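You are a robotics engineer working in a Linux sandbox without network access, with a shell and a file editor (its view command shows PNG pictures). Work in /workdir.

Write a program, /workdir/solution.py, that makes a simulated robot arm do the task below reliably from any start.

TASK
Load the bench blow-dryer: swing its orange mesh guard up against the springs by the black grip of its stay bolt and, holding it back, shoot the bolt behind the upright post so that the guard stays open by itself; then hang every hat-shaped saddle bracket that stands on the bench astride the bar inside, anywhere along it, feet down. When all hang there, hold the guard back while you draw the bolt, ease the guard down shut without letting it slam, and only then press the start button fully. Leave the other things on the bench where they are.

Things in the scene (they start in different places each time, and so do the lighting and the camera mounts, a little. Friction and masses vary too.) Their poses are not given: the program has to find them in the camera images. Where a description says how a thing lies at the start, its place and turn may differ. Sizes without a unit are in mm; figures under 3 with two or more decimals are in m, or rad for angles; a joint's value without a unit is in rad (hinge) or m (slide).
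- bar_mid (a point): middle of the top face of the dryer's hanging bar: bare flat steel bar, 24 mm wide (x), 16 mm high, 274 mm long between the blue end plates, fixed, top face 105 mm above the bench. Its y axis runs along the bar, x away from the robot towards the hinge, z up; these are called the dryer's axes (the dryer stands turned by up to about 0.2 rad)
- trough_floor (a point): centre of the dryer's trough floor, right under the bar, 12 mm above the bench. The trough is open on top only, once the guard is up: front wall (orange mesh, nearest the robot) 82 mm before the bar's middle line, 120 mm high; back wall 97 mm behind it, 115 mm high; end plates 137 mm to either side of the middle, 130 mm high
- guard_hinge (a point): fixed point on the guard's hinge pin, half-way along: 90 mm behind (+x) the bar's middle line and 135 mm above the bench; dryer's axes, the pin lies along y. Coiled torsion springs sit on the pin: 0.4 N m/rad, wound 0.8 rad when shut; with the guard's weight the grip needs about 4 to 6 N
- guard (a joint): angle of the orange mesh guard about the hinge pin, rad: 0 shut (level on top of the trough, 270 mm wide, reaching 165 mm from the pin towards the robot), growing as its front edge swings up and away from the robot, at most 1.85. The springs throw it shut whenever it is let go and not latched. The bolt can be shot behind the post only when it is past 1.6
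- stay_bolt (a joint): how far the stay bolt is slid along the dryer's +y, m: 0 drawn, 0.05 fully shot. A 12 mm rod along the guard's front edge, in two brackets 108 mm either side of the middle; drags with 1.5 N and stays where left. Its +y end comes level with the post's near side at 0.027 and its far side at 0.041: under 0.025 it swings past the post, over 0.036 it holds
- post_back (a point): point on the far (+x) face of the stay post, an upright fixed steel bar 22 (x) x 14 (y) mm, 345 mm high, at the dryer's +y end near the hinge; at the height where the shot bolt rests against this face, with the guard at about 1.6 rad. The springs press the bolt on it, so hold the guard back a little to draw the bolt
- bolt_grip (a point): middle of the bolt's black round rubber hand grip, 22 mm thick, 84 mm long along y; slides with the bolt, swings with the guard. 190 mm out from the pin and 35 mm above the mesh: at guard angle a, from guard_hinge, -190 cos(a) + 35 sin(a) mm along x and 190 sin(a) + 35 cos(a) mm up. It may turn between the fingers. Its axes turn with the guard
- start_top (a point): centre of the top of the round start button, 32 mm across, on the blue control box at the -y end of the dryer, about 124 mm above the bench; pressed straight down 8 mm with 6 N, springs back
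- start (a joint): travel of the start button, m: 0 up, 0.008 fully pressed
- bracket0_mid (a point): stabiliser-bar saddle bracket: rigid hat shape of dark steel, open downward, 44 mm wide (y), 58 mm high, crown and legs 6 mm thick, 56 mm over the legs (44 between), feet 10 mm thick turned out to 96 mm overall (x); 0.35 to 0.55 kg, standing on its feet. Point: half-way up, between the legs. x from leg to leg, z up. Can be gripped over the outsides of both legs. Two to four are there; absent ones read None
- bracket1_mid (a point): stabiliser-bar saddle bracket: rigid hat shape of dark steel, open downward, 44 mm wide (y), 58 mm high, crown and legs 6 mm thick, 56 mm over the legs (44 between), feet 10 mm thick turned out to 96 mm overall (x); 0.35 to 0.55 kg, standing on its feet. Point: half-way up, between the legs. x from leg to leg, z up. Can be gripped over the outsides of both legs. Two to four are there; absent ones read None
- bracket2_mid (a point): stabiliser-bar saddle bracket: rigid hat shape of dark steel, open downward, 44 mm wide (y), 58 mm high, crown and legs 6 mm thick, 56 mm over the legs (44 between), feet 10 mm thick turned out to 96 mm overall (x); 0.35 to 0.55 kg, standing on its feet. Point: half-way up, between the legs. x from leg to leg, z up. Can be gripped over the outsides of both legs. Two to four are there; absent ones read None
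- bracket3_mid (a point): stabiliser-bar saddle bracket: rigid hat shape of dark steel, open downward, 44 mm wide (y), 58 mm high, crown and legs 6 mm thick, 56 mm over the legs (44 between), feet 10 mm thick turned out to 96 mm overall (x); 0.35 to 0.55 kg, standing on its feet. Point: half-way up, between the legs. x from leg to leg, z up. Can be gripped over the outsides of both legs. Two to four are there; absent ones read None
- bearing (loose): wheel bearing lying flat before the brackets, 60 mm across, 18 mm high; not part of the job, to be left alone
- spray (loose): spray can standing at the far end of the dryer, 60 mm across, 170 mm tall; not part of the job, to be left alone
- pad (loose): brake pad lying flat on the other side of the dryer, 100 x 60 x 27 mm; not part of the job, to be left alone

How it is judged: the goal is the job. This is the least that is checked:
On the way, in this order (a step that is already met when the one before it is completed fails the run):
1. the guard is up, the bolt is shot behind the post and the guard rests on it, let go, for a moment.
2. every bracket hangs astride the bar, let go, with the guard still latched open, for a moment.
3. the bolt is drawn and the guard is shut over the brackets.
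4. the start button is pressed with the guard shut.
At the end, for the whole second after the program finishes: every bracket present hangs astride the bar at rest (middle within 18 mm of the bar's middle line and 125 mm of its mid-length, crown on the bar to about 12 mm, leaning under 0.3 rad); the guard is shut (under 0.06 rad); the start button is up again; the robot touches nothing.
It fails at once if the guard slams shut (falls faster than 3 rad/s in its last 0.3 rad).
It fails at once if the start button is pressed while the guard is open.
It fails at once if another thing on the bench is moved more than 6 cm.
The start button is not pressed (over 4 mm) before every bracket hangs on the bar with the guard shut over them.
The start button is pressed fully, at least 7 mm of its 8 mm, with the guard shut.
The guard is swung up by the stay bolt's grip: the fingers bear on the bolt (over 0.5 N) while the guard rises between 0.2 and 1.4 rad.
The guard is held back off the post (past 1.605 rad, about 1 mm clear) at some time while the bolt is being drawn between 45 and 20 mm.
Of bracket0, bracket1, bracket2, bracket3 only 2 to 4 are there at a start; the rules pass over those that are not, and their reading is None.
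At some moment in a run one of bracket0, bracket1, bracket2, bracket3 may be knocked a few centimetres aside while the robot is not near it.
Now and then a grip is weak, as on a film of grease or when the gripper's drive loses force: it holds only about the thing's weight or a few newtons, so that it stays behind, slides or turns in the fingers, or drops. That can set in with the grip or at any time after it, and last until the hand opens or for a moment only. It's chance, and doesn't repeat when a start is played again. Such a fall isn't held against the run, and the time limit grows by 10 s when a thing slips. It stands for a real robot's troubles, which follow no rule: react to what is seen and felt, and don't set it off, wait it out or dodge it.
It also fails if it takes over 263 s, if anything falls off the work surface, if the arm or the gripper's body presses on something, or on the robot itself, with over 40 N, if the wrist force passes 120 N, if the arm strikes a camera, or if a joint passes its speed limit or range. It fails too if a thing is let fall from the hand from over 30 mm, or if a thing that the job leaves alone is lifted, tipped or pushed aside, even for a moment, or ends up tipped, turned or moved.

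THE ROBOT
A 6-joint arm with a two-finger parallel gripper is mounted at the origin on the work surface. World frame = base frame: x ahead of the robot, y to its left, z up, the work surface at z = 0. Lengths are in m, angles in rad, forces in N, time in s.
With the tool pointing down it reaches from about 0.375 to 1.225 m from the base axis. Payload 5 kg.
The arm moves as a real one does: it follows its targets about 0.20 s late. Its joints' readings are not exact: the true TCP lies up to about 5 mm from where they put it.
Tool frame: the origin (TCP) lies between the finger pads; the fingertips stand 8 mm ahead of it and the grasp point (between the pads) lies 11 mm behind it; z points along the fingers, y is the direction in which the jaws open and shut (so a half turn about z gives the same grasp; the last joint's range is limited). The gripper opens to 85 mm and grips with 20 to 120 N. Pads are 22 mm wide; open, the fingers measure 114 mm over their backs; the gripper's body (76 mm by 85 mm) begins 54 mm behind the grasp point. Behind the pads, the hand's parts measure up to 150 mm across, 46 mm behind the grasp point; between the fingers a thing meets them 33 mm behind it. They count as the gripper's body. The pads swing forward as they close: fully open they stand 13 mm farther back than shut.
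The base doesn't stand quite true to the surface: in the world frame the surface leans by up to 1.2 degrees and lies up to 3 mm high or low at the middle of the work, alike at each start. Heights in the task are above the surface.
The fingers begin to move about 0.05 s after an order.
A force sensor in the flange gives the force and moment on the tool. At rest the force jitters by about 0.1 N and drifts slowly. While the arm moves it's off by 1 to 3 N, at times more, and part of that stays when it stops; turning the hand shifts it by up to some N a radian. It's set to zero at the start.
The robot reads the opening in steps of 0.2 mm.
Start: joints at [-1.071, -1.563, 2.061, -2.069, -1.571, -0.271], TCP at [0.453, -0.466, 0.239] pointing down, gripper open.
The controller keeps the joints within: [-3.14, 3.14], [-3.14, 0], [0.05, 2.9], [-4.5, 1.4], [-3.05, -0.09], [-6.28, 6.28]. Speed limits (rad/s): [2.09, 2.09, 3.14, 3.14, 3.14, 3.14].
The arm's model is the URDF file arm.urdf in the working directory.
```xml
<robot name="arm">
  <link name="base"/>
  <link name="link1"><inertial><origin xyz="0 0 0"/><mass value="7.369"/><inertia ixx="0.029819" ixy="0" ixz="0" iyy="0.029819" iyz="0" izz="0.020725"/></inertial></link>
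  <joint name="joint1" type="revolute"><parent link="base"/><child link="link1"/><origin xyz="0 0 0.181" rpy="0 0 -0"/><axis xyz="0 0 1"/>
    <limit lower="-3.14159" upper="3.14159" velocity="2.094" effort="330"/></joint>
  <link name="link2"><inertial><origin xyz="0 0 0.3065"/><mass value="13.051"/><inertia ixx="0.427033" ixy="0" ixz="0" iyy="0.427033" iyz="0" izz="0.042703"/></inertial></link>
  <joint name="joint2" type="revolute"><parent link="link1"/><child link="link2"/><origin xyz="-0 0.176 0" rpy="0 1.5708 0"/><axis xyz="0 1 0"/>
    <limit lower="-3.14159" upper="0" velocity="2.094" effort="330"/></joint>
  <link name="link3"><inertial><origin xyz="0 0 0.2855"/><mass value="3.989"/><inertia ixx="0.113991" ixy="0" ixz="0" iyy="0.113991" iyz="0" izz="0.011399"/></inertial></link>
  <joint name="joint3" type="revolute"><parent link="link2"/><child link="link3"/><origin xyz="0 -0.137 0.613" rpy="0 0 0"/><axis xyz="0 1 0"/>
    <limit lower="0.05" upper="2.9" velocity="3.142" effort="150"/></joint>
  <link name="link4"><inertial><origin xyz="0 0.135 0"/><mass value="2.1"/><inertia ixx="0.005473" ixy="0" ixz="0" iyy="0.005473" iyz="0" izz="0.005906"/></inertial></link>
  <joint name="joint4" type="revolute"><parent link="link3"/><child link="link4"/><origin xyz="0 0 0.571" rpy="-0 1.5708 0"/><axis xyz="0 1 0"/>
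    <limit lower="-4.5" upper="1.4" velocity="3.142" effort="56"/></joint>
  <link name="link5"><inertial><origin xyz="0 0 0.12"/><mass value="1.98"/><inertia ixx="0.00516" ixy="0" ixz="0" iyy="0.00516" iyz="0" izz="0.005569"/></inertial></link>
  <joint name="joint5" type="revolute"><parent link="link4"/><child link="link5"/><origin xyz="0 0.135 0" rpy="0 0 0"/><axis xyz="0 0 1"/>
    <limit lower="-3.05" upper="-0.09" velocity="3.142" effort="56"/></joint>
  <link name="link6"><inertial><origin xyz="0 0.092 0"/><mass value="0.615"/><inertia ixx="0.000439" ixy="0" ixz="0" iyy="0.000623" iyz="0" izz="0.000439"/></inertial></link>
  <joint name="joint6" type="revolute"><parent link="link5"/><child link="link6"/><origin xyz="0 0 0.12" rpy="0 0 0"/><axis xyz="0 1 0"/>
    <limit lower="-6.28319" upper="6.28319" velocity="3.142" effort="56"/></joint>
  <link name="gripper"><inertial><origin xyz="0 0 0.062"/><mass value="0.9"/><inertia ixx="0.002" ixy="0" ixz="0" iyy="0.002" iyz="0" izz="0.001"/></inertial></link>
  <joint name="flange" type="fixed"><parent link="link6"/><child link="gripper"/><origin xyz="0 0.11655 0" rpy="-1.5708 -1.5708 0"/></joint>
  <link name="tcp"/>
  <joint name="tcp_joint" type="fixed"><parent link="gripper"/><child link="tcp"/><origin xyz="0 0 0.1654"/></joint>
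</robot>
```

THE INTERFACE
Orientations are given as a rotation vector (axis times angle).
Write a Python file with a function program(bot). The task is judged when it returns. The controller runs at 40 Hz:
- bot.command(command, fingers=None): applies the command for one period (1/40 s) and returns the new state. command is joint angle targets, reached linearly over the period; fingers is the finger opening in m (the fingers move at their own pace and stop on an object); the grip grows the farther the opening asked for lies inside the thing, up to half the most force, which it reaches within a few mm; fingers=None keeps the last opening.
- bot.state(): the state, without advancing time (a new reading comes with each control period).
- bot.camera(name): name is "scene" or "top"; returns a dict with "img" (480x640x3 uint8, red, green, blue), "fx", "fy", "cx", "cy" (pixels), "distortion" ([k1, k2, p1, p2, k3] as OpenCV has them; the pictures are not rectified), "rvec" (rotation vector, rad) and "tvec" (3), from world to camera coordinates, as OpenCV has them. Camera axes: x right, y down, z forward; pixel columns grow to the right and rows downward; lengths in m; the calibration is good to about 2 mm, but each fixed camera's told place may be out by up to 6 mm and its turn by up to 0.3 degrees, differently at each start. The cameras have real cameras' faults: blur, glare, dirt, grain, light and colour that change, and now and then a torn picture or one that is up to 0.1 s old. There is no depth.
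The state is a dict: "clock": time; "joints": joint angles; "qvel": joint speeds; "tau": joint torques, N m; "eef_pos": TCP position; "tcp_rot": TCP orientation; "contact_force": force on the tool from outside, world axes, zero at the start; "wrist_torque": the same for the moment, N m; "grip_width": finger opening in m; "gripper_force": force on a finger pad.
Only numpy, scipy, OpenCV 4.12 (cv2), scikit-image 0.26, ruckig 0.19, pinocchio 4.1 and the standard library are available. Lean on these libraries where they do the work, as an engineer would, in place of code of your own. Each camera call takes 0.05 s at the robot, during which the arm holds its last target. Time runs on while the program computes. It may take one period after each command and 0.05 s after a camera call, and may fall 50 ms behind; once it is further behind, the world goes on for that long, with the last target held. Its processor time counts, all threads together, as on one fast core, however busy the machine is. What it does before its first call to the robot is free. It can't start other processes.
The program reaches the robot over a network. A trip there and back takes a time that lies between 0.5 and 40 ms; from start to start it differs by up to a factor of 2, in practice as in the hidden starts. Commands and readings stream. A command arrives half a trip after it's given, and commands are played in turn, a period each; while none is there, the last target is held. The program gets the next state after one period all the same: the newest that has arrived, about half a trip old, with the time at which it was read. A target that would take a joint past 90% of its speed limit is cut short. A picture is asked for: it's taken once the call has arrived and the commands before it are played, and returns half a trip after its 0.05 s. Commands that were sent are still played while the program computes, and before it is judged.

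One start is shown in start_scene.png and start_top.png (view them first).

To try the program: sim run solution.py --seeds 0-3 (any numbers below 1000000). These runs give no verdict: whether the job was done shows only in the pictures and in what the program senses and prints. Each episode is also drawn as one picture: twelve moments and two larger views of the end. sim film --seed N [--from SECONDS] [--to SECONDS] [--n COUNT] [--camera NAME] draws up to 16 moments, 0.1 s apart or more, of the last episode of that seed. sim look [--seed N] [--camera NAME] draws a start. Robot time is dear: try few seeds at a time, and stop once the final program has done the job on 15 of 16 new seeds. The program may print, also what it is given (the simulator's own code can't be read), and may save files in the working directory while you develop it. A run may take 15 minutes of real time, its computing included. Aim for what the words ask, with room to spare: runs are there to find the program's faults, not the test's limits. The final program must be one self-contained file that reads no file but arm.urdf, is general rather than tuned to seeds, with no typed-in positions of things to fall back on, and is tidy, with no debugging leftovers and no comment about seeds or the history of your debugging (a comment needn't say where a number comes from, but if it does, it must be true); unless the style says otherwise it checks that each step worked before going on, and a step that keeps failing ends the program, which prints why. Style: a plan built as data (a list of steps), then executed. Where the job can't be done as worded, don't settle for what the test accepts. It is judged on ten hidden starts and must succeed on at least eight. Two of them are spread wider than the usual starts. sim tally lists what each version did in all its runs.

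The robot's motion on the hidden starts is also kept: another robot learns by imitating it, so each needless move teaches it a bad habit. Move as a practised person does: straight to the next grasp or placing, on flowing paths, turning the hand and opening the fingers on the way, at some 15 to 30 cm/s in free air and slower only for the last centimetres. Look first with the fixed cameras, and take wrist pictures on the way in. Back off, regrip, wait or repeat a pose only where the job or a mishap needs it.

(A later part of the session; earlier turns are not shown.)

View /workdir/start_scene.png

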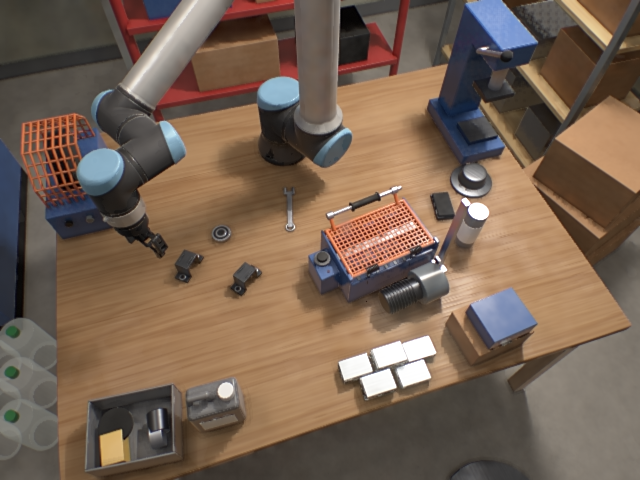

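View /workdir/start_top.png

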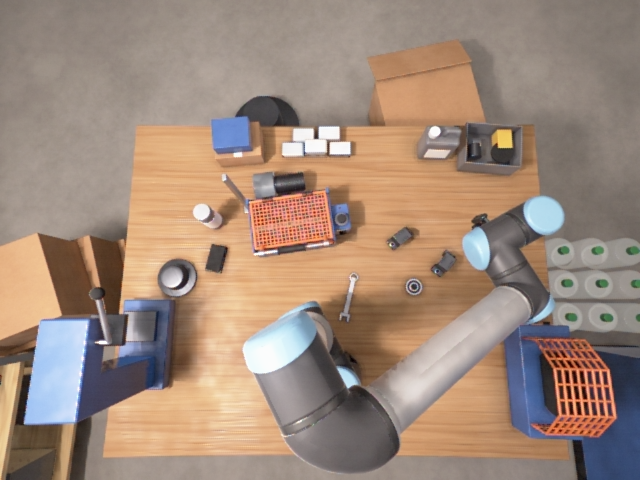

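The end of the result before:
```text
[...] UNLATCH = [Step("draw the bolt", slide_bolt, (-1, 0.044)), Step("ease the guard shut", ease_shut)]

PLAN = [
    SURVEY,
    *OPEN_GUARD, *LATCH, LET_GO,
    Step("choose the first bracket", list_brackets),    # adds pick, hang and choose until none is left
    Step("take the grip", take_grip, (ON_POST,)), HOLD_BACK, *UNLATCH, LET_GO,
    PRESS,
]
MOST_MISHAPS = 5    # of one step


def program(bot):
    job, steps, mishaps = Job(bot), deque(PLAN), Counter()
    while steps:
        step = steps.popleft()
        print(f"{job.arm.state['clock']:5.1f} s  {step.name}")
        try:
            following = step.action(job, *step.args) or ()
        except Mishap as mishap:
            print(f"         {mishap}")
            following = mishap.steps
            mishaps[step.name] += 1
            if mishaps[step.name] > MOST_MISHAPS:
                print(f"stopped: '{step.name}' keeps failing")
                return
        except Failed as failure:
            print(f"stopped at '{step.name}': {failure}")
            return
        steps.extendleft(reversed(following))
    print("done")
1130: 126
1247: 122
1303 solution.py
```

```bash
cd /workdir; sed -n '1,/^# -* the job/p' solution.py
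```

```text
"""Load the bench blow-dryer: latch the guard open, hang the brackets, shut the guard, press start.

The dryer and the brackets are found by matching drawn models to both cameras' pictures. Touching the
bolt and the post then corrects the cameras' error across the bar. The job itself is the list of steps
in PLAN. Lengths are in m, except in box() and disc(), which take mm.
"""
import itertools
import time
from collections import Counter, deque
from dataclasses import dataclass
from typing import Callable, NamedTuple

import cv2
import numpy as np
import pinocchio as pin
from scipy.ndimage import uniform_filter1d

cv2.setNumThreads(1)


class Failed(Exception):
    """The job cannot go on; the message says why."""


# ---------------------------------------------------------------- geometry

@dataclass
class Place:
    """Where a thing stands on the bench."""
    x: float
    y: float
    yaw: float

    @property
    def xy(self):
        return np.array([self.x, self.y])

    @property
    def axes(self):
        return pin.rpy.rpyToMatrix(0.0, 0.0, float(self.yaw))

    def world(self, local):
        return np.asarray(local) @ self.axes.T + (self.x, self.y, 0)

    def local(self, world):
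        return (np.asarray(world) - (self.x, self.y, 0)) @ self.axes


def box(xs, ys, zs):
    return np.array(list(itertools.product(xs, ys, zs))) / 1000


def disc(x, y, z, radius):
    t = np.linspace(0, 2 * np.pi, 12, endpoint=False)
    return np.c_[x + radius * np.cos(t), y + radius * np.sin(t), np.full(12, z)] / 1000


# The dryer, in its own axes, with the origin on the bench under the middle of the bar.
HINGE = np.array([0.090, 0.0, 0.135])
GRIP_Y = 0.012                      # middle of the grip at the start, give or take 8 mm
BOLT_TRAVEL = 0.050
ON_POST, HELD_BACK = 1.60, 1.68     # guard angles
BUTTON = np.array([-0.012, -0.175, 0.124])
BUTTON_TRAVEL = 0.008
SEAT_RISE = 0.053                   # a hanging bracket is this much higher than a standing one
SLOTS = (0.095, 0.032, -0.032, -0.095)
ROD_WIDTH, BRACKET_WIDTH = 0.022, 0.056

CONTROL_BOX = box((-40, 45), (-205, -145), (0, 108))
OPEN_DRYER = [
    box((-86, -82), (-145, 145), (0, 120)), box((97, 101), (-145, 145), (0, 115)),      # front and back walls
    box((-86, 101), (-147, -137), (0, 130)), box((-86, 101), (137, 147), (0, 130)),     # end plates
    CONTROL_BOX, box((-35, 11), (-198, -152), (0, 124)),                                # button
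    box((101, 210), (-65, 125), (0, 120)), box((102, 125), (159, 173), (0, 345)),       # blower, post
    box((84, 100), (-147, 147), (128, 150)), box((84, 100), (-135, 135), (150, 304)),   # hinge, guard
    box((95, 139), (-118, -98), (295, 333)), box((119, 142), (-118, 185), (313, 336)),  # bolt
]
HAT = [box((-48, -22), (-22, 22), (0, 10)), box((22, 48), (-22, 22), (0, 10)),
       box((-28, -22), (-22, 22), (0, 58)), box((22, 28), (-22, 22), (0, 58)),
       box((-28, 28), (-22, 22), (52, 58))]


def grip_point(angle, y):
    """Middle of the bolt's grip with the guard at this angle."""
    c, s = np.cos(angle), np.sin(angle)
    return HINGE + (-0.190 * c + 0.035 * s, y, 0.190 * s + 0.035 * c)


# ---------------------------------------------------------------- seeing

CAMERAS = ("scene", "top")
WOOD, ORANGE, BLUE, HOLE = (205, 160, 115), (245, 150, 95), (100, 120, 185), (120, 65, 55)
BLACK, GREY, STEEL = (65, 65, 62), (120, 120, 118), (205, 205, 205)
MESH_TOP = 0.137
DRYER_LOOK = [  # convex parts and their colours, the lowest first
    (box((-84, 99), (-145, 145), (0, 125)), BLUE),
    (box((-85, -82), (-137, 137), (0, 120)), ORANGE),
    (CONTROL_BOX, BLUE),
    (disc(-12, -175, 114, 23), STEEL),
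    (disc(-12, -175, 124, 16), GREY),
    (box((-79, 94), (-135, 135), (137,)), ORANGE),
    *[(box((x - 3.5, x + 3.5), (y - 3.5, y + 3.5), (137,)), HOLE)
      for x in 7.5 + 13.15 * np.arange(-5, 6) for y in 13 * np.arange(-9.5, 10)],
    (box((83, 99), (-85, -52), (140,)), BLACK),
    (box((83, 99), (52, 85), (140,)), BLACK),
    (box((-106, -94), (-116, 135), (170,)), STEEL),
    (box((-111, -89), (-34, 54), (164, 176)), BLACK),
]


def outline(parts, sides):
    """How grey a steel thing looks, in percent: fully on top, and less on the sides, which mirror the wood."""
    tops = [corners[corners[:, 2] == corners[:, 2].max()] for corners in parts]
    return [(corners, sides) for corners in parts] + [(corners, 100) for corners in tops]


STANDING = outline(HAT, 45)
LYING = outline([np.c_[p[:, 0], p[:, 2] - 0.029, p[:, 1] + 0.022] for p in HAT], 25)    # crown towards +y
BEARING = outline([np.vstack([disc(0, 0, 0, 30), disc(0, 0, 18, 30)])], 100)
SEEN, CLEARLY_SEEN = 0.74, 0.80     # correlations of an outline with the picture


class View:
    """What one camera sees: the median of a few pictures, which drops grain and torn frames."""

    def __init__(self, shots, arm_balls):
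        self.lens, self.arm_balls = shots[0], arm_balls
        images = [shot["img"] for shot in shots]
        self.img = (np.median(images, axis=0) if len(images) > 1 else images[0]).astype(np.float32)
        self.rot = cv2.Rodrigues(np.asarray(self.lens["rvec"], float))[0]
        self.eye = -self.rot.T @ self.lens["tvec"]

    def plan(self, centre, half, z, res):
        """The picture laid on the level plane at height z; rows run along x and columns along y."""
        xs, ys = (np.arange(-round(h / res), round(h / res) + 1) * res for h in half)
        grid = np.stack(np.broadcast_arrays(centre[0] + xs[:, None], centre[1] + ys, z), -1)
        cam = ((grid - self.eye) @ self.rot.T).astype(np.float32)
        u, v = cam[..., 0] / cam[..., 2], cam[..., 1] / cam[..., 2]
        k1, k2, p1, p2, k3 = map(float, self.lens["distortion"])
        r2 = u * u + v * v
        gain = 1 + r2 * (k1 + r2 * (k2 + r2 * k3))
        col = self.lens["fx"] * (u * gain + 2 * p1 * u * v + p2 * (r2 + 2 * u * u)) + self.lens["cx"]
        row = self.lens["fy"] * (v * gain + 2 * p2 * u * v + p1 * (r2 + 2 * v * v)) + self.lens["cy"]
        return cv2.remap(self.img, col.astype(np.float32), row.astype(np.float32), cv2.INTER_LINEAR,
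                         borderMode=cv2.BORDER_REPLICATE)

    def onto(self, points, z):
        """Where points appear on the level plane at height z, and how much enlarged."""
        rays = points - self.eye
        scale = (z - self.eye[2]) / rays[:, 2]
        return self.eye[:2] + rays[:, :2] * scale[:, None], scale

    def hides(self, xy):
        """Whether the arm covers part of a bracket that stands at xy."""
        flat, scale = self.onto(self.arm_balls[:, :3], 0.03)
        return np.any(np.linalg.norm(flat - xy, axis=1) < scale * self.arm_balls[:, 3] + 0.02)

    def draw(self, parts, place, half, z, res, background):
        """How convex parts standing at this place would look in plan(), centred on the place."""
        fine = 3
        n = [round(h / res) for h in half]
        canvas = np.empty(((2 * n[0] + 1) * fine, (2 * n[1] + 1) * fine, np.size(background)), np.uint8)
        canvas[:] = background
        flat, _ = self.onto(place.world(np.vstack([corners for corners, _ in parts])), z)
        pixels = (((flat - place.xy) / res + n) * fine + (fine - 1) / 2)[:, ::-1]
        pixels = np.round(pixels * 16).astype(np.int32)
        first = 0
        for corners, colour in parts:
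            cv2.fillConvexPoly(canvas, cv2.convexHull(pixels[first:first + len(corners)]), colour, cv2.LINE_8, 4)
            first += len(corners)
        return cv2.resize(canvas.astype(np.float32), None, fx=1 / fine, fy=1 / fine, interpolation=cv2.INTER_AREA)


def peak(score, centre, res):
    """Cell and position of the highest value in a map that is centred on a given position."""
    cell = np.unravel_index(score.argmax(), score.shape)
    return cell, centre + (np.array(cell) - (np.array(score.shape) - 1) / 2) * res


def dryer_features(rgb, res):
    light, red, yellow = cv2.split(cv2.cvtColor(rgb / 255, cv2.COLOR_RGB2Lab))
    detail = light - cv2.GaussianBlur(light, (0, 0), 0.006 / res)
    detail /= np.sqrt(cv2.GaussianBlur(detail ** 2, (0, 0), 0.015 / res)) + 1
    return detail, red, yellow


def match_dryer(view, centre, reach, yaws, res):
    half = (0.15, 0.23)
    seen = dryer_features(view.plan(centre, np.add(half, reach), MESH_TOP, res), res)
    fits = []
    for yaw in yaws:
        drawn = view.draw(DRYER_LOOK, Place(*centre, yaw), half, MESH_TOP, res, WOOD)
        model = dryer_features(cv2.GaussianBlur(drawn, (0, 0), 0.002 / res), res)
        score = sum(weight * cv2.matchTemplate(a, b, cv2.TM_CCOEFF_NORMED)
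                    for weight, a, b in zip((0.5, 0.25, 0.25), seen, model))
        cell, xy = peak(score, centre, res)
        fits.append((float(score[cell]), Place(*xy, yaw)))
    return max(fits, key=lambda fit: fit[0])


def find_dryer(views):
    """The dryer's place, and for each view the shift that makes it agree; None if it is not seen."""
    for view in views:
        score, rough = match_dryer(view, np.array([0.57, 0.1]), (0.24, 0.36), np.arange(-8, 9) * 0.05, 0.003)
        if score > 0.45:
            break
    fits = [match_dryer(view, rough.xy, (0.03, 0.03), rough.yaw + np.arange(-4, 5) * 0.01, 0.0015) for view in views]
    good = [(place.x, place.y, place.yaw) for score, place in fits if score > 0.35]
    if not good:
        return None
    dryer = Place(*np.mean(good, axis=0))
    return dryer, np.array([dryer.xy - place.xy if score > 0.35 else (0.0, 0.0) for score, place in fits])


class Sighting(NamedTuple):
    place: Place
    score: float


class Outlines:
    """Maps of a part of the bench that tell steel from wood, one per view, and the shapes that fit them.

    The searches are generators, so that they can run a little at a time while the arm moves.
    """
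    Z, RES, HALF = 0.03, 0.0025, 0.075
    RIM = cv2.getStructuringElement(cv2.MORPH_ELLIPSE, (13, 13))

    def __init__(self, views, centre, half):
        self.views = views
        self.maps = [self.greyness(view.plan(centre, half, self.Z, self.RES)) for view in views]
        self.corner = np.array(centre) - (np.array(self.maps[0].shape) - 1) / 2 * self.RES
        self.in_sight = [self.beside_arm(view) for view in views]

    def beside_arm(self, view):
        """0 where the arm is in the way, since the gripper can pass for a bracket, and 1 elsewhere."""
        mask = np.ones_like(self.maps[0])
        for xy, scale, radius in zip(*view.onto(view.arm_balls[:, :3], self.Z), view.arm_balls[:, 3]):
            row, column = np.round((xy - self.corner) / self.RES).astype(int)
            cv2.circle(mask, (column, row), round(max(0.7 * radius, 0.025) * scale / self.RES), 0, -1)
        return mask

    @staticmethod
    def greyness(rgb):
        """0 on wood, lit or shaded, and 1 on grey things, dull or shiny."""
        rgb = cv2.GaussianBlur(rgb, (0, 0), 0.8)
        warmth = (rgb[..., 0] - rgb[..., 2]) / (rgb[..., 0] + rgb[..., 2] + 20)
        small = cv2.resize(np.clip(warmth * 400, 0, 255), None, fx=0.25, fy=0.25, interpolation=cv2.INTER_AREA)
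        wood = cv2.resize(cv2.medianBlur(small.astype(np.uint8), 23), warmth.shape[::-1]).astype(np.float32) / 400
        return np.clip(1 - warmth / np.maximum(wood, 0.04), 0, 1)

    def spots(self):
        """Positions of grey patches of about a bracket's size."""
        found = []
        for grey in self.maps:
            blob = cv2.GaussianBlur(grey, (0, 0), 0.014 / self.RES) - cv2.GaussianBlur(grey, (0, 0), 0.04 / self.RES)
            peaks = (blob == cv2.dilate(blob, np.ones((21, 21)))) & (blob > 0.2)
            found += [(blob[tuple(cell)], self.corner + cell * self.RES) for cell in np.argwhere(peaks)]
            yield
        spots = []
        for _, xy in sorted(found, key=lambda spot: -spot[0]):
            if all(np.linalg.norm(xy - other) > 0.03 for other in spots):
                spots.append(xy)
        return spots

    def windows(self, maps, xy, half):
        size = 2 * round(half / self.RES) + 1
        row, column = (xy - self.corner) / self.RES
        return [cv2.getRectSubPix(grey, (size, size), (column, row)) for grey in maps]

    def correlate(self, view, window, shape, place):
        """Correlation of the shape's outline and a rim round it with each part of the window."""
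        model = cv2.GaussianBlur(view.draw(shape, place, (self.HALF,) * 2, self.Z, self.RES, 0) / 100, (0, 0), 1.2)
        near = cv2.dilate((model > 0.3).astype(np.uint8), self.RIM).astype(np.float32)
        n = near.sum()
        model = (model - (model * near).sum() / n) * near
        product, total, squares = (cv2.matchTemplate(a, b, cv2.TM_CCORR)
                                   for a, b in ((window, model), (window, near), (window ** 2, near)))
        return product / np.sqrt((squares - total ** 2 / n + 0.005 * n) * (model ** 2).sum())

    def search(self, shape, xy, reach, yaws):
        """Best fit within reach of xy. The clearer view decides, as the other may be hidden or dazzled."""
        xy = self.corner + np.round((xy - self.corner) / self.RES) * self.RES
        windows, in_sight = self.windows(self.maps, xy, self.HALF + reach), self.windows(self.in_sight, xy, reach)
        fits = []
        for yaw in yaws:
            scores = np.array([self.correlate(view, window, shape, Place(*xy, yaw))
                               for view, window in zip(self.views, windows)]) * in_sight
            joint = (np.clip(scores, 0, 1) ** 6).sum(axis=0)
            best, at = peak(joint, xy, self.RES)
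            fits.append((joint[best], Sighting(Place(*at, yaw), scores.max(axis=0)[best])))
            yield
        return max(fits, key=lambda fit: fit[0])[1]

    def bracket_at(self, xy):
        """The standing bracket that explains the patch at xy, if one does."""
        seen = yield from self.search(STANDING, xy, 0.025, np.arange(10) * np.pi / 10)
        if seen.score < SEEN - 0.08:
            return None
        seen = yield from self.search(STANDING, seen.place.xy, 0.005, seen.place.yaw + np.arange(-3, 4) * 0.05)
        bearing = yield from self.search(BEARING, xy, 0.025, [0.0])
        return seen if seen.score > max(SEEN, bearing.score) else None


def find_brackets(views, dryer, centre=(0.55, -0.25), half=(0.34, 0.42)):
    """The brackets that stand within reach in this part of the bench, the clearest first."""
    outlines = Outlines(views, centre, np.add(half, 0.08))
    yield
    found = []
    for xy in (yield from outlines.spots()):
        x, y, _ = dryer.local((*xy, 0))
        on_dryer = -0.1 < x < 0.11 and y > -0.15 or -0.04 < x < 0.05 and y > -0.21
        if np.all(abs(xy - centre) < half) and y < -0.06 and not on_dryer and 0.35 < np.linalg.norm(xy) < 0.92:
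            found.append((yield from outlines.bracket_at(xy)))
    brackets = []
    for seen in sorted(filter(None, found), key=lambda s: -s.score):
        if all(np.linalg.norm(seen.place.xy - other.place.xy) > 0.04 for other in brackets):
            brackets.append(seen)
    return brackets


def find_lying(views, xy):
    """A bracket that lies on its side not far from xy, if there is one."""
    outlines = Outlines(views, xy, (0.28, 0.28))
    seen = Task(outlines.search(LYING, xy, 0.19, np.arange(40) * np.pi / 20)).result()
    seen = Task(outlines.search(LYING, seen.place.xy, 0.005, seen.place.yaw + np.arange(-2, 3) * 0.04)).result()
    return seen.place if seen.score > SEEN - 0.06 else None


def bare_spots(view, near):
    """Places within easy reach where the bench is bare, the nearest first."""
    spots = [r * np.array([np.cos(a), np.sin(a)]) for r in (0.48, 0.54, 0.6) for a in np.arange(-1.0, -0.1, 0.08)]
    outlines = Outlines([view], (0.5, -0.28), (0.35, 0.35))
    bare = [xy for xy in spots if (outlines.windows(outlines.maps, xy, 0.065)[0] > 0.5).mean() < 0.02]
    return sorted(bare, key=lambda xy: np.linalg.norm(xy - near))


def still_there(place, before, now):
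    """Whether nothing in a later view of the same camera says that the bracket has left its place."""
    if now.hides(place.xy):
        return True
    yaws = place.yaw + np.array([-0.3, 0, 0.3])
    seen = Task(Outlines([now], place.xy, (0.15, 0.15)).search(STANDING, place.xy, 0.02, yaws)).result()
    if seen.score > SEEN and np.linalg.norm(seen.place.xy - place.xy) < 0.007 and seen.place.yaw == yaws[1]:
        return True
    # In glare, or half hidden, the outline fits badly; then the two pictures themselves must be alike.
    old, new = (cv2.GaussianBlur(view.plan(place.xy, (0.04, 0.04), Outlines.Z, Outlines.RES), (0, 0), 1)
                for view in (before, now))
    return cv2.matchTemplate(old, new, cv2.TM_CCOEFF_NORMED)[0, 0] > 0.88


class Task:
    """A generator that is worked through in spare time."""

    def __init__(self, generator):
        self.generator, self.done, self.value = generator, False, None

    def work(self, seconds):
        end = time.process_time() + seconds
        try:
            while not self.done and time.process_time() < end:
                next(self.generator)
        except StopIteration as stop:
            self.done, self.value = True, stop.value

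    def result(self):
        self.work(np.inf)
        return self.value


# ---------------------------------------------------------------- the arm
# A pose is (x, y, z, yaw, pitch, lean) of the grasp point. At yaw 0 the jaws open along x; pitch then
# points the fingers towards +x and lean points them towards +y.

PERIOD = 1 / 40
GRASP_POINT = 0.011     # behind the TCP
FINGERTIP = 0.019       # ahead of the grasp point, with the fingers shut
HAND_DOWN = np.array([[0.0, 1, 0], [1, 0, 0], [0, 0, -1]])
POSE_SCALE = np.array([1, 1, 1, 0.2, 0.25, 0.25])   # path length per m or rad
FAST, NEAR, TOUCH = 0.30, 0.10, 0.012               # speeds
ACCELERATION = 0.9
BUMP = 25.0             # rise in force that stops a move which should meet nothing

MODEL = pin.buildModelFromUrdf("arm.urdf")
DATA = MODEL.createData()
TCP = MODEL.getFrameId("tcp")
JOINT_STEP = 0.65 * MODEL.velocityLimit * PERIOD


def rotation(pose):
    return pin.rpy.rpyToMatrix(pose[5], -pose[4], pose[3]) @ HAND_DOWN


def make_pose(point, yaw, pitch=0.0, lean=0.0, near=None):
    """A pose; of the two that give the same grasp, the one whose yaw is closer to near."""
    turns = 0 if near is None else round((near - yaw) / np.pi)
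    sign = -1 if turns % 2 else 1
    return np.r_[point, yaw + turns * np.pi, sign * pitch, sign * lean]


def shifted(pose, by):
    return pose + np.r_[by, 0, 0, 0]


def backed(pose, distance):
    """The pose drawn back along the fingers."""
    return shifted(pose, -distance * rotation(pose)[:, 2])


def at_height(pose, z):
    return np.r_[pose[:2], z, pose[3:]]


def forward(q):
    pin.framesForwardKinematics(MODEL, DATA, q)
    frame = DATA.oMf[TCP]
    return frame.translation - GRASP_POINT * frame.rotation[:, 2], frame.rotation.copy()


def inverse(pose, q):
    rot = rotation(pose)
    tcp = pose[:3] + GRASP_POINT * rot[:, 2]
    for _ in range(30):
        pin.framesForwardKinematics(MODEL, DATA, q)
        frame = DATA.oMf[TCP]
        error = np.r_[tcp - frame.translation, pin.log3(rot @ frame.rotation.T)]
        if np.abs(error).max() < 1e-5:
            return q
        step = np.linalg.solve(pin.computeFrameJacobian(MODEL, DATA, q, TCP, pin.LOCAL_WORLD_ALIGNED), error)
        q = q + step / max(1, np.abs(step).max() / 0.4)
    return None


class Via(NamedTuple):
    pose: np.ndarray
    speed: float = FAST     # on the way to this pose
    blend: float = 0.0      # the corner here is rounded from this far away


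def curve(start, vias, spacing):
    """Evenly spaced poses along the rounded path through the vias, and the speed allowed at each."""
    points = np.array([start] + [via.pose for via in vias]) * POSE_SCALE
    legs = np.diff(points, axis=0)
    lengths = np.linalg.norm(legs, axis=1) + 1e-9
    blends = np.r_[0, [via.blend for via in vias[:-1]], 0]
    share = np.minimum(1, lengths / (blends[:-1] + blends[1:] + 1e-12))
    knots, speeds = [points[0]], [vias[0].speed]
    for i in range(1, len(vias)):
        before = points[i] - legs[i - 1] / lengths[i - 1] * blends[i] * share[i - 1]
        after = points[i] + legs[i] / lengths[i] * blends[i] * share[i]
        for t in np.linspace(0, 1, 41):
            knots.append((1 - t) ** 2 * before + 2 * t * (1 - t) * points[i] + t * t * after)
            speeds.append(vias[i - 1].speed + t * (vias[i].speed - vias[i - 1].speed))
    knots, speeds = np.array(knots + [points[-1]]), speeds + [vias[-1].speed]
    along = np.r_[0, np.cumsum(np.linalg.norm(np.diff(knots, axis=0), axis=1) + 1e-9)]
    s = np.linspace(0, along[-1], max(3, int(along[-1] / spacing) + 2))
    return np.column_stack([np.interp(s, along, k) for k in knots.T]) / POSE_SCALE, np.interp(s, along, speeds)


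def trajectory(start, vias):
    """One pose per control period along the path, from rest to rest."""
    poses, speed = curve(start, vias, 0.001)
    steps = np.diff(poses * POSE_SCALE, axis=0)
    ds = np.linalg.norm(steps, axis=1).mean() + 1e-9
    bend = uniform_filter1d(np.linalg.norm(np.diff(steps, axis=0), axis=1), 7) / ds ** 2
    squared = np.r_[0, np.minimum(speed[1:-1] ** 2, ACCELERATION / (bend + 1e-9)), 0]
    ramp = 2 * ACCELERATION * ds * np.arange(len(poses))
    squared = np.minimum.accumulate(squared - ramp) + ramp
    squared = np.minimum.accumulate((squared + ramp)[::-1])[::-1] - ramp
    speed = np.sqrt(np.maximum(squared, 0))
    clock = np.r_[0, np.cumsum(2 * ds / (speed[1:] + speed[:-1] + 1e-9))]
    ticks = np.arange(0, clock[-1] + 2 * PERIOD, PERIOD)
    samples = np.column_stack([np.interp(ticks, clock, p) for p in poses.T])
    return uniform_filter1d(samples, 3, axis=0, mode="nearest")


class Arm:
    def __init__(self, bot):
        self.bot, self.state = bot, bot.state()
        self.q = np.array(self.state["joints"])
        point, rot = forward(self.q)
        lean, pitch, yaw = pin.rpy.matrixToRpy(rot @ HAND_DOWN.T)
        self.pose = np.r_[point, yaw, -pitch, lean]
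        self.opening = 0.085
        self.tasks = []

    @property
    def force(self):
        return np.array(self.state["contact_force"])

    @property
    def width(self):
        return self.state["grip_width"]

    @property
    def point(self):
        """Where the grasp point is; it trails the commanded pose."""
        return forward(np.array(self.state["joints"]))[0]

    def joints_for(self, pose):
        q = inverse(pose, self.q)
        if q is None:
            raise Failed(f"the arm cannot reach {np.round(pose[:3], 3)}")
        return q

    def tick(self, pose=None):
        """One control period, part of which goes to the tasks that run meanwhile."""
        if pose is not None:
            self.q, self.pose = self.joints_for(pose), pose
        self.state = self.bot.command(self.q, fingers=self.opening)
        self.tasks = [task for task in self.tasks if not task.done]
        if self.tasks:
            self.tasks[-1].work(0.012)

    def wait(self, seconds, until=lambda: False):
        for _ in range(round(seconds / PERIOD)):
            if until():
                break
            self.tick()

    def meanwhile(self, generator):
        self.tasks.append(Task(generator))
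        return self.tasks[-1]

    def settle(self, within=0.002):
        self.wait(0.6, lambda: np.linalg.norm(self.point - self.pose[:3]) < within)

    def move(self, vias, watch=lambda: None, give=lambda: 0.0, bump=BUMP):
        """Follow the path. Returns None at its end, or what watch() reported, or "bump".

        A report of "touch" or "bump" stops the arm where it is; any other brakes it along the path.
        give() is a speed by which the path yields to the forces on the hand.
        """
        poses = trajectory(self.pose, vias)
        at, offset, least = 0.0, np.zeros(3), np.inf

        def pose_at(index):
            return shifted(np.array([np.interp(index, range(len(poses)), p) for p in poses.T]), offset)

        while at < len(poses) - 1:
            offset = offset + give() * PERIOD
            at += 1 / max(1, np.max(abs(self.joints_for(pose_at(at + 1)) - self.q) / JOINT_STEP))
            self.tick(pose_at(at))
            load = np.linalg.norm(self.force)
            least = min(least, load)
            event = watch() or ("bump" if load - least > bump else None)
            if event in ("touch", "bump"):
                point = self.point
                passed = min((pose_at(at - lag) for lag in range(20)), key=lambda p: np.linalg.norm(p[:3] - point))
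                self.tick(np.r_[point, passed[3:]])
            elif event:
                for ahead in np.cumsum(np.linspace(0.9, 0.1, 9)):
                    self.tick(pose_at(at + ahead))
            if event:
                return event
        return None

    def feel(self, direction, force, armed):
        """A watch for move(): "touch" when, from the time armed() holds, this much force opposes the direction."""
        recent = deque(maxlen=4)

        def watch():
            against = -self.force @ direction
            if recent and armed():
                return "touch" if against - np.median(recent) > force else None
            recent.append(against)
        return watch

    def grasp(self, opening, force):
        """Close the fingers towards the opening; True if something is between them."""
        self.opening = opening
        self.wait(0.6, lambda: self.state["gripper_force"] > force)
        return self.holding

    @property
    def holding(self):
        return self.width > self.opening + 0.0005 or self.state["gripper_force"] > 2

    def release(self, opening):
        self.opening = opening
        self.tick()

    def wait_until_open(self):
        self.wait(1.0, lambda: self.width > self.opening - 0.012)


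# ---------------------------------------------------------------- clearance

def balls(xs, ys, zs, radius):
    return np.c_[box(xs, ys, zs), np.full(len(xs) * len(ys) * len(zs), radius / 1000)]


ARM_BALLS = {   # by joint frame, a little larger than the links
    3: balls((0,), (0,), range(270, 572, 50), 56),
    4: balls((0,), range(-25, 136, 40), (0,), 58),
    5: balls((0,), (0,), range(-30, 131, 40), 58),
    6: balls((0,), range(-20, 101, 40), (0,), 53),
}
HAND_BALLS = np.vstack([    # from the grasp point, in the tool's axes
    balls((0,), (0,), (-135, -100), 46), balls((-25, 25), (-30, 0, 30), (-67,), 13),
    balls((-8, 8), (-63, 63), (-46,), 12), balls((-8, 8), (-50, 50), (-70,), 12),
    balls((-4, 4), (-49, 49), (-22, 0), 8),
])
LOAD_BALLS = balls((-40, 0, 40), (-14, 14), (-51,), 8)  # a carried bracket's feet, had it slid 20 mm down
JOINT_RANGE = np.array([MODEL.lowerPositionLimit + 0.1, MODEL.upperPositionLimit - 0.1])
ROOM = 0.010    # clearance that is enough


def placed(local, rot, origin):
    return np.c_[local[:, :3] @ rot.T + origin, local[:, 3]]


def body(q):
    """Balls (x, y, z, radius) that cover the forearm, the wrist and the hand."""
    point, rot = forward(q)
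    links = [placed(local, DATA.oMi[j].rotation, DATA.oMi[j].translation) for j, local in ARM_BALLS.items()]
    return np.vstack(links + [placed(HAND_BALLS, rot, point)])


def clearance(poses, q, obstacles, loaded=False):
    """Least gap between the arm along these poses and the bench or the obstacles, each (Place, boxes)."""
    spheres, gaps = [], []
    for pose in poses:
        q = inverse(pose, q)
        if q is None or np.any(q < JOINT_RANGE[0]) or np.any(q > JOINT_RANGE[1]):
            return -np.inf
        if np.linalg.norm(DATA.oMi[6].translation[:2]) < 0.25:      # too close to the shoulder's singularity
            return -np.inf
        spheres.append(body(q))
        gaps.append((spheres[-1][:, 2] - spheres[-1][:, 3]).min())
        if loaded:
            spheres.append(placed(LOAD_BALLS, Place(0, 0, pose[3]).axes, pose[:3]))
    spheres = np.vstack(spheres)
    for place, boxes in obstacles:
        centres = place.local(spheres[:, :3])
        for corners in boxes:
            outside = np.maximum(np.maximum(corners.min(axis=0) - centres, centres - corners.max(axis=0)), 0)
            gaps.append((np.linalg.norm(outside, axis=1) - spheres[:, 3]).min())
    return min(gaps)


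def roomiest(options, gap_of, enough=ROOM):
    """The first option with enough clearance, or else the one with most; and that clearance."""
    best, most = None, -np.inf
    for option in options:
        gap = gap_of(option)
        if gap > most + 0.001:
            best, most = option, gap
        if most > enough - 0.001:
            break
    return best, most


def choose_path(paths, start, q, obstacles, enough=ROOM, loaded=False):
    """The shortest of the paths that leaves room; and its clearance."""
    sampled = sorted(((curve(start, vias, 0.015)[0], vias) for vias in paths), key=lambda path: len(path[0]))
    best, gap = roomiest(sampled, lambda path: clearance(path[0], q, obstacles, loaded), enough)
    return best and best[1], gap


# ---------------------------------------------------------------- the job
```

```bash
cd /workdir; python - <<'E'
s=open('solution.py').read()
a=s.index("        self.lens, self.arm_balls = shots[0]");b=s.index("    def onto(")
s=s[:a]+'''        shot, images = shots[0], [shot["img"] for shot in shots]
        self.img = (np.median(images, axis=0) if len(images) > 1 else images[0]).astype(np.float32)
        self.matrix = np.array([[shot["fx"], 0, shot["cx"]], [0, shot["fy"], shot["cy"]], [0, 0, 1.0]])
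        self.distortion = np.asarray(shot["distortion"], float)
        self.rot = cv2.Rodrigues(np.asarray(shot["rvec"], float))[0]
        self.eye = -self.rot.T @ shot["tvec"]
        self.arm_balls = arm_balls

    def plan(self, centre, half, z, res):
        """The picture laid on the level plane at height z; rows run along x and columns along y."""
        rows, columns = (round(h / res) for h in half)
        corner = (centre[0] - rows * res, centre[1] - columns * res, z)
        pixel_to_ray = self.rot @ np.column_stack([(0, res, 0), (res, 0, 0), corner - self.eye])
        maps = cv2.initUndistortRectifyMap(self.matrix, self.distortion, np.eye(3), np.linalg.inv(pixel_to_ray),
                                           (2 * columns + 1, 2 * rows + 1), cv2.CV_32FC1)
        return cv2.remap(self.img, *maps, cv2.INTER_LINEAR, borderMode=cv2.BORDER_REPLICATE)

'''+s[b:]
s=s.replace("(blob > 0.2)","(blob > 0.15)")
s=s.replace("    event = swing(job, legs, lambda","    swing(job, legs, lambda")
s=s.replace('''    event = arm.move(vias, watch, give, bump=45)
    if event == "bump":
        raise Failed("the guard is jammed")
    return event
''','''    if arm.move(vias, watch, give, bump=45) == "bump":
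        raise Failed("the guard is jammed")
''')
s=s.replace('''        raise Mishap("the bracket slipped out of the fingers", on_bar if abs(x) < 0.02 and y > -0.13 else look_again(bracket))''','''        over_bar = abs(x) < 0.02 and y > -0.13
        raise Mishap("the bracket slipped out of the fingers", on_bar if over_bar else look_again(bracket))''')
s=s.replace('''        stands = grasp[5] * crown < 0
''','''        stands = grasp[5] * crown < 0
        q, lean = inverse(grasp, arm.q), grasp[5] + stands * crown * np.pi / 2
''').replace("grasp[3] + turn, 0.0, grasp[5] + stands * crown * np.pi / 2]","grasp[3] + turn, 0.0, lean]").replace("0.02)[0], inverse(grasp, arm.q), obstacles)","0.02)[0], q, obstacles)")
s=s.replace("arm.move(reach, bump=10)","arm.move(reach, bump=15)")
s=s.replace("if job.guard == ON_POST and x > 0.1 and y > -0.1 and z > 0.3:      # at the bolt's grip","if x > 0.1 and y > -0.1 and z > 0.3:    # at the bolt's grip").replace("elif y > -0.2 and x < 0.08:                                         # in front","elif y > -0.2 and x < 0.08:             # in front")
s=s.replace('''        return [[Via(inner, FAST, 0.04)] + way for way in [[]] + [detour(job, inner, outer, [c], EMPTY_Z)
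                                                                   for c in DETOURS[-1]]]
''','''        ways = [[]] + [detour(job, inner, outer, [corner], EMPTY_Z) for corner in DETOURS[-1]]
''')
s=s.replace("    for z in (0.11, LIFT_Z, CARRY_Z):","    for z in (LOW_Z, LIFT_Z, CARRY_Z):").replace("LYING_Z, GRASP_Z, LIFT_Z, EMPTY_Z, CARRY_Z = 0.026, 0.039, 0.15, 0.185, 0.21    # heights of the grasp point","LYING_Z, GRASP_Z = 0.026, 0.039                                 # heights of the grasp point: on a bracket,\nLOW_Z, LIFT_Z, EMPTY_Z, CARRY_Z = 0.11, 0.15, 0.185, 0.21       # over the bench and over the dryer")
s=s.replace("def box(xs, ys, zs):\n",'def box(xs, ys, zs):\n    """Corner points, from coordinates in mm."""\n')
s=s.replace("Lengths are in m, except in box() and disc(), which take mm.","Lengths are in m, except in box(), disc() and balls(), which take mm.")
s=s.replace("    CONTROL_BOX, box((-35, 11), (-198, -152), (0, 124)),                                # button","    CONTROL_BOX, box((-35, 11), (-198, -152), (0, 124)),                                # control box, button")
open('solution.py','w').write(s)
E
awk 'length>120{print FNR": "length}' solution.py; python -m pyflakes solution.py 2>/dev/null
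cat > dev/wide.py <<'E'
import sys,pickle,time;sys.path.insert(0,'.')
import numpy as np, solution as S
q0=np.array([-1.071,-1.563,2.061,-2.069,-1.571,-.271])
class Bot:
    def __init__(s): s.q=q0;s.L=[]
    def state(s): return dict(joints=s.q,contact_force=np.zeros(3),grip_width=.09,gripper_force=60,clock=0)
    def command(s,q,fingers): s.q=q;s.L.append(q);return s.state()
rng=np.random.default_rng(0);G=[];T=[];Q=[];GG=[]
for n in range(120):
    bot=Bot();job=S.Job(bot);r=rng.uniform(.48,.63);az=rng.uniform(-.08,.62)
    job.dryer=S.Place(r*np.cos(az),r*np.sin(az),rng.uniform(-.3,.3))
    while len(job.brackets)<4:
        r=rng.uniform(.4,.78);az=rng.uniform(-.95,0);p=S.Place(r*np.cos(az),r*np.sin(az),rng.uniform(0,3.14))
        pts=job.dryer.local(p.world(S.box((-48,0,48),(-22,22),(0,))))
        gap=min(np.linalg.norm(np.maximum(np.maximum(c.min(0)-pts,pts-c.max(0)),0),axis=1).min() for c in S.OPEN_DRYER[:8])
        if gap>.03 and pts[:,1].mean()<-.13 and (pts[:,1].mean()<-.15 or pts[:,0].mean()>.11) and all(np.linalg.norm(p.xy-b.place.xy)>.105 for b in job.brackets): job.brackets.append(S.Bracket(p,None,1))
    job.free_slots=list(S.SLOTS);a=job.arm
    try:
        S.take_grip(job,0.0) if 0 else a.move([S.Via(S.backed(S.on_grip(job,0),.07),.3,.045),S.Via(S.on_grip(job,0))])
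        S.swing(job,[(.35,.12),(1.68,.28)]);job.grip_y=.055;a.move([S.Via(S.on_grip(job,1.6))]);job.guard=1.6
        while job.brackets:
            b=S.nearest_bracket(job)[0].args[0];t=time.process_time()
            fetch,(slot,seat,vias)=S.plan_bracket(job,b);T.append(time.process_time()-t)
            g=S.clearance(S.curve(a.pose,fetch,.005)[0],a.q,job.obstacles(b));a.move(fetch)
            g=min(g,S.clearance(S.curve(a.pose,vias,.005)[0],a.q,job.obstacles(b),True));a.move(vias+[S.Via(seat)]);G.append(g)
            if g<.002:print(n,'tight',round(g,4),job.dryer.local((*b.place.xy,0)).round(3),round((b.place.yaw-job.dryer.yaw)%np.pi,2),seat[5])
            job.brackets.remove(b);job.free_slots.remove(slot)
        a.opening=.074;k=len(bot.L);p0=a.pose
        mv=a.move;rec=[]
        a.move=lambda v,*x,**kw:(rec.append(S.clearance(S.curve(a.pose,v,.005)[0],a.q,job.obstacles())),mv(v))[1]
        S.take_grip(job,1.6);GG.append(rec[0])
    except S.Failed as e: print(n,'FAILED',e,job.dryer.local((*b.place.xy,0)).round(3),round((b.place.yaw-job.dryer.yaw)%np.pi,2))
    Q.append(np.array(bot.L))
A=np.vstack(Q);print(A.min(0).round(2),A.max(0).round(2),max((abs(np.diff(q,axis=0))*40/S.MODEL.velocityLimit).max() for q in Q))
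print(np.percentile(G,[0,2,10,50]),np.percentile(T,[50,90,100]),np.percentile(GG,[0,10,50]))
E
python dev/wide.py; sed -i 's/^S.SEEN=.6;/S.SEEN=.66;/; s/v=job.first_views\[0\]/print(seed,[round(float(x.score),2) for x in f if x.score<.84],sum(x.score>.74 for x in f),round(time.process_time()-t,1),end=" | ");continue/; s/    job=S.Job/    t=time.process_time();job=S.Job/; /^pickle.dump/d; /^cv2.imwrite/d' dev/det.py; python dev/det.py
```

```text
[-1.36 -2.69  1.42 -3.05 -1.98 -1.12] [ 0.62 -1.07  2.85 -1.36 -1.06  5.49] 0.6575200606279004
[0.00552943 0.00832663 0.00954116 0.00999999] [0.10836573 0.15657011 1.77493343] [0.00999995 0.00999996 0.00999999]
0 [] 3 2.0 | 1 [] 2 1.8 | 2 [] 4 1.8 | 3 [0.71] 2 1.9 | 4 [] 2 1.6 | 5 [] 2 1.8 | 6 [] 3 1.8 | 7 [] 2 1.7 | 8 [0.82, 0.7] 4 2.1 | 9 [] 4 1.8 | 10 [] 2 1.6 | 11 [] 4 2.1 | 12 [] 4 1.9 | 13 [] 3 1.7 | 14 [] 3 1.9 | 15 [] 4 1.8 | 16 [] 4 1.8 | 17 [0.69] 3 1.8 | 18 [] 2 1.7 | 19 [] 2 1.5 | 20 [0.74] 4 1.8 | 21 [] 4 2.2 | 22 [] 4 1.8 | 23 [] 2 1.5 | 24 [] 4 1.8 | 25 [] 4 1.9 | 26 [] 4 2.0 | 27 [] 3 1.7 | 28 [] 2 1.6 | 29 [0.68] 3 1.7 | 30 [] 2 1.7 | 31 [] 2 1.6 | 32 [] 2 1.6 | 33 [] 2 1.4 | 34 [] 4 1.6 | 35 [] 2 1.7 | 36 [] 3 2.0 | 37 [0.66] 2 1.6 | 38 [0.7] 3 1.9 | 39 [] 3 1.9 | 40 [] 3 1.8 | 41 [] 4 1.8 | 42 [] 4 1.8 | 43 [] 4 2.0 | 44 [] 4 2.0 | 45 [] 3 1.7 | 46 [] 2 1.5 | 47 [] 4 1.8 | 48 [] 3 1.8 | 49 [] 3 1.9 |
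```

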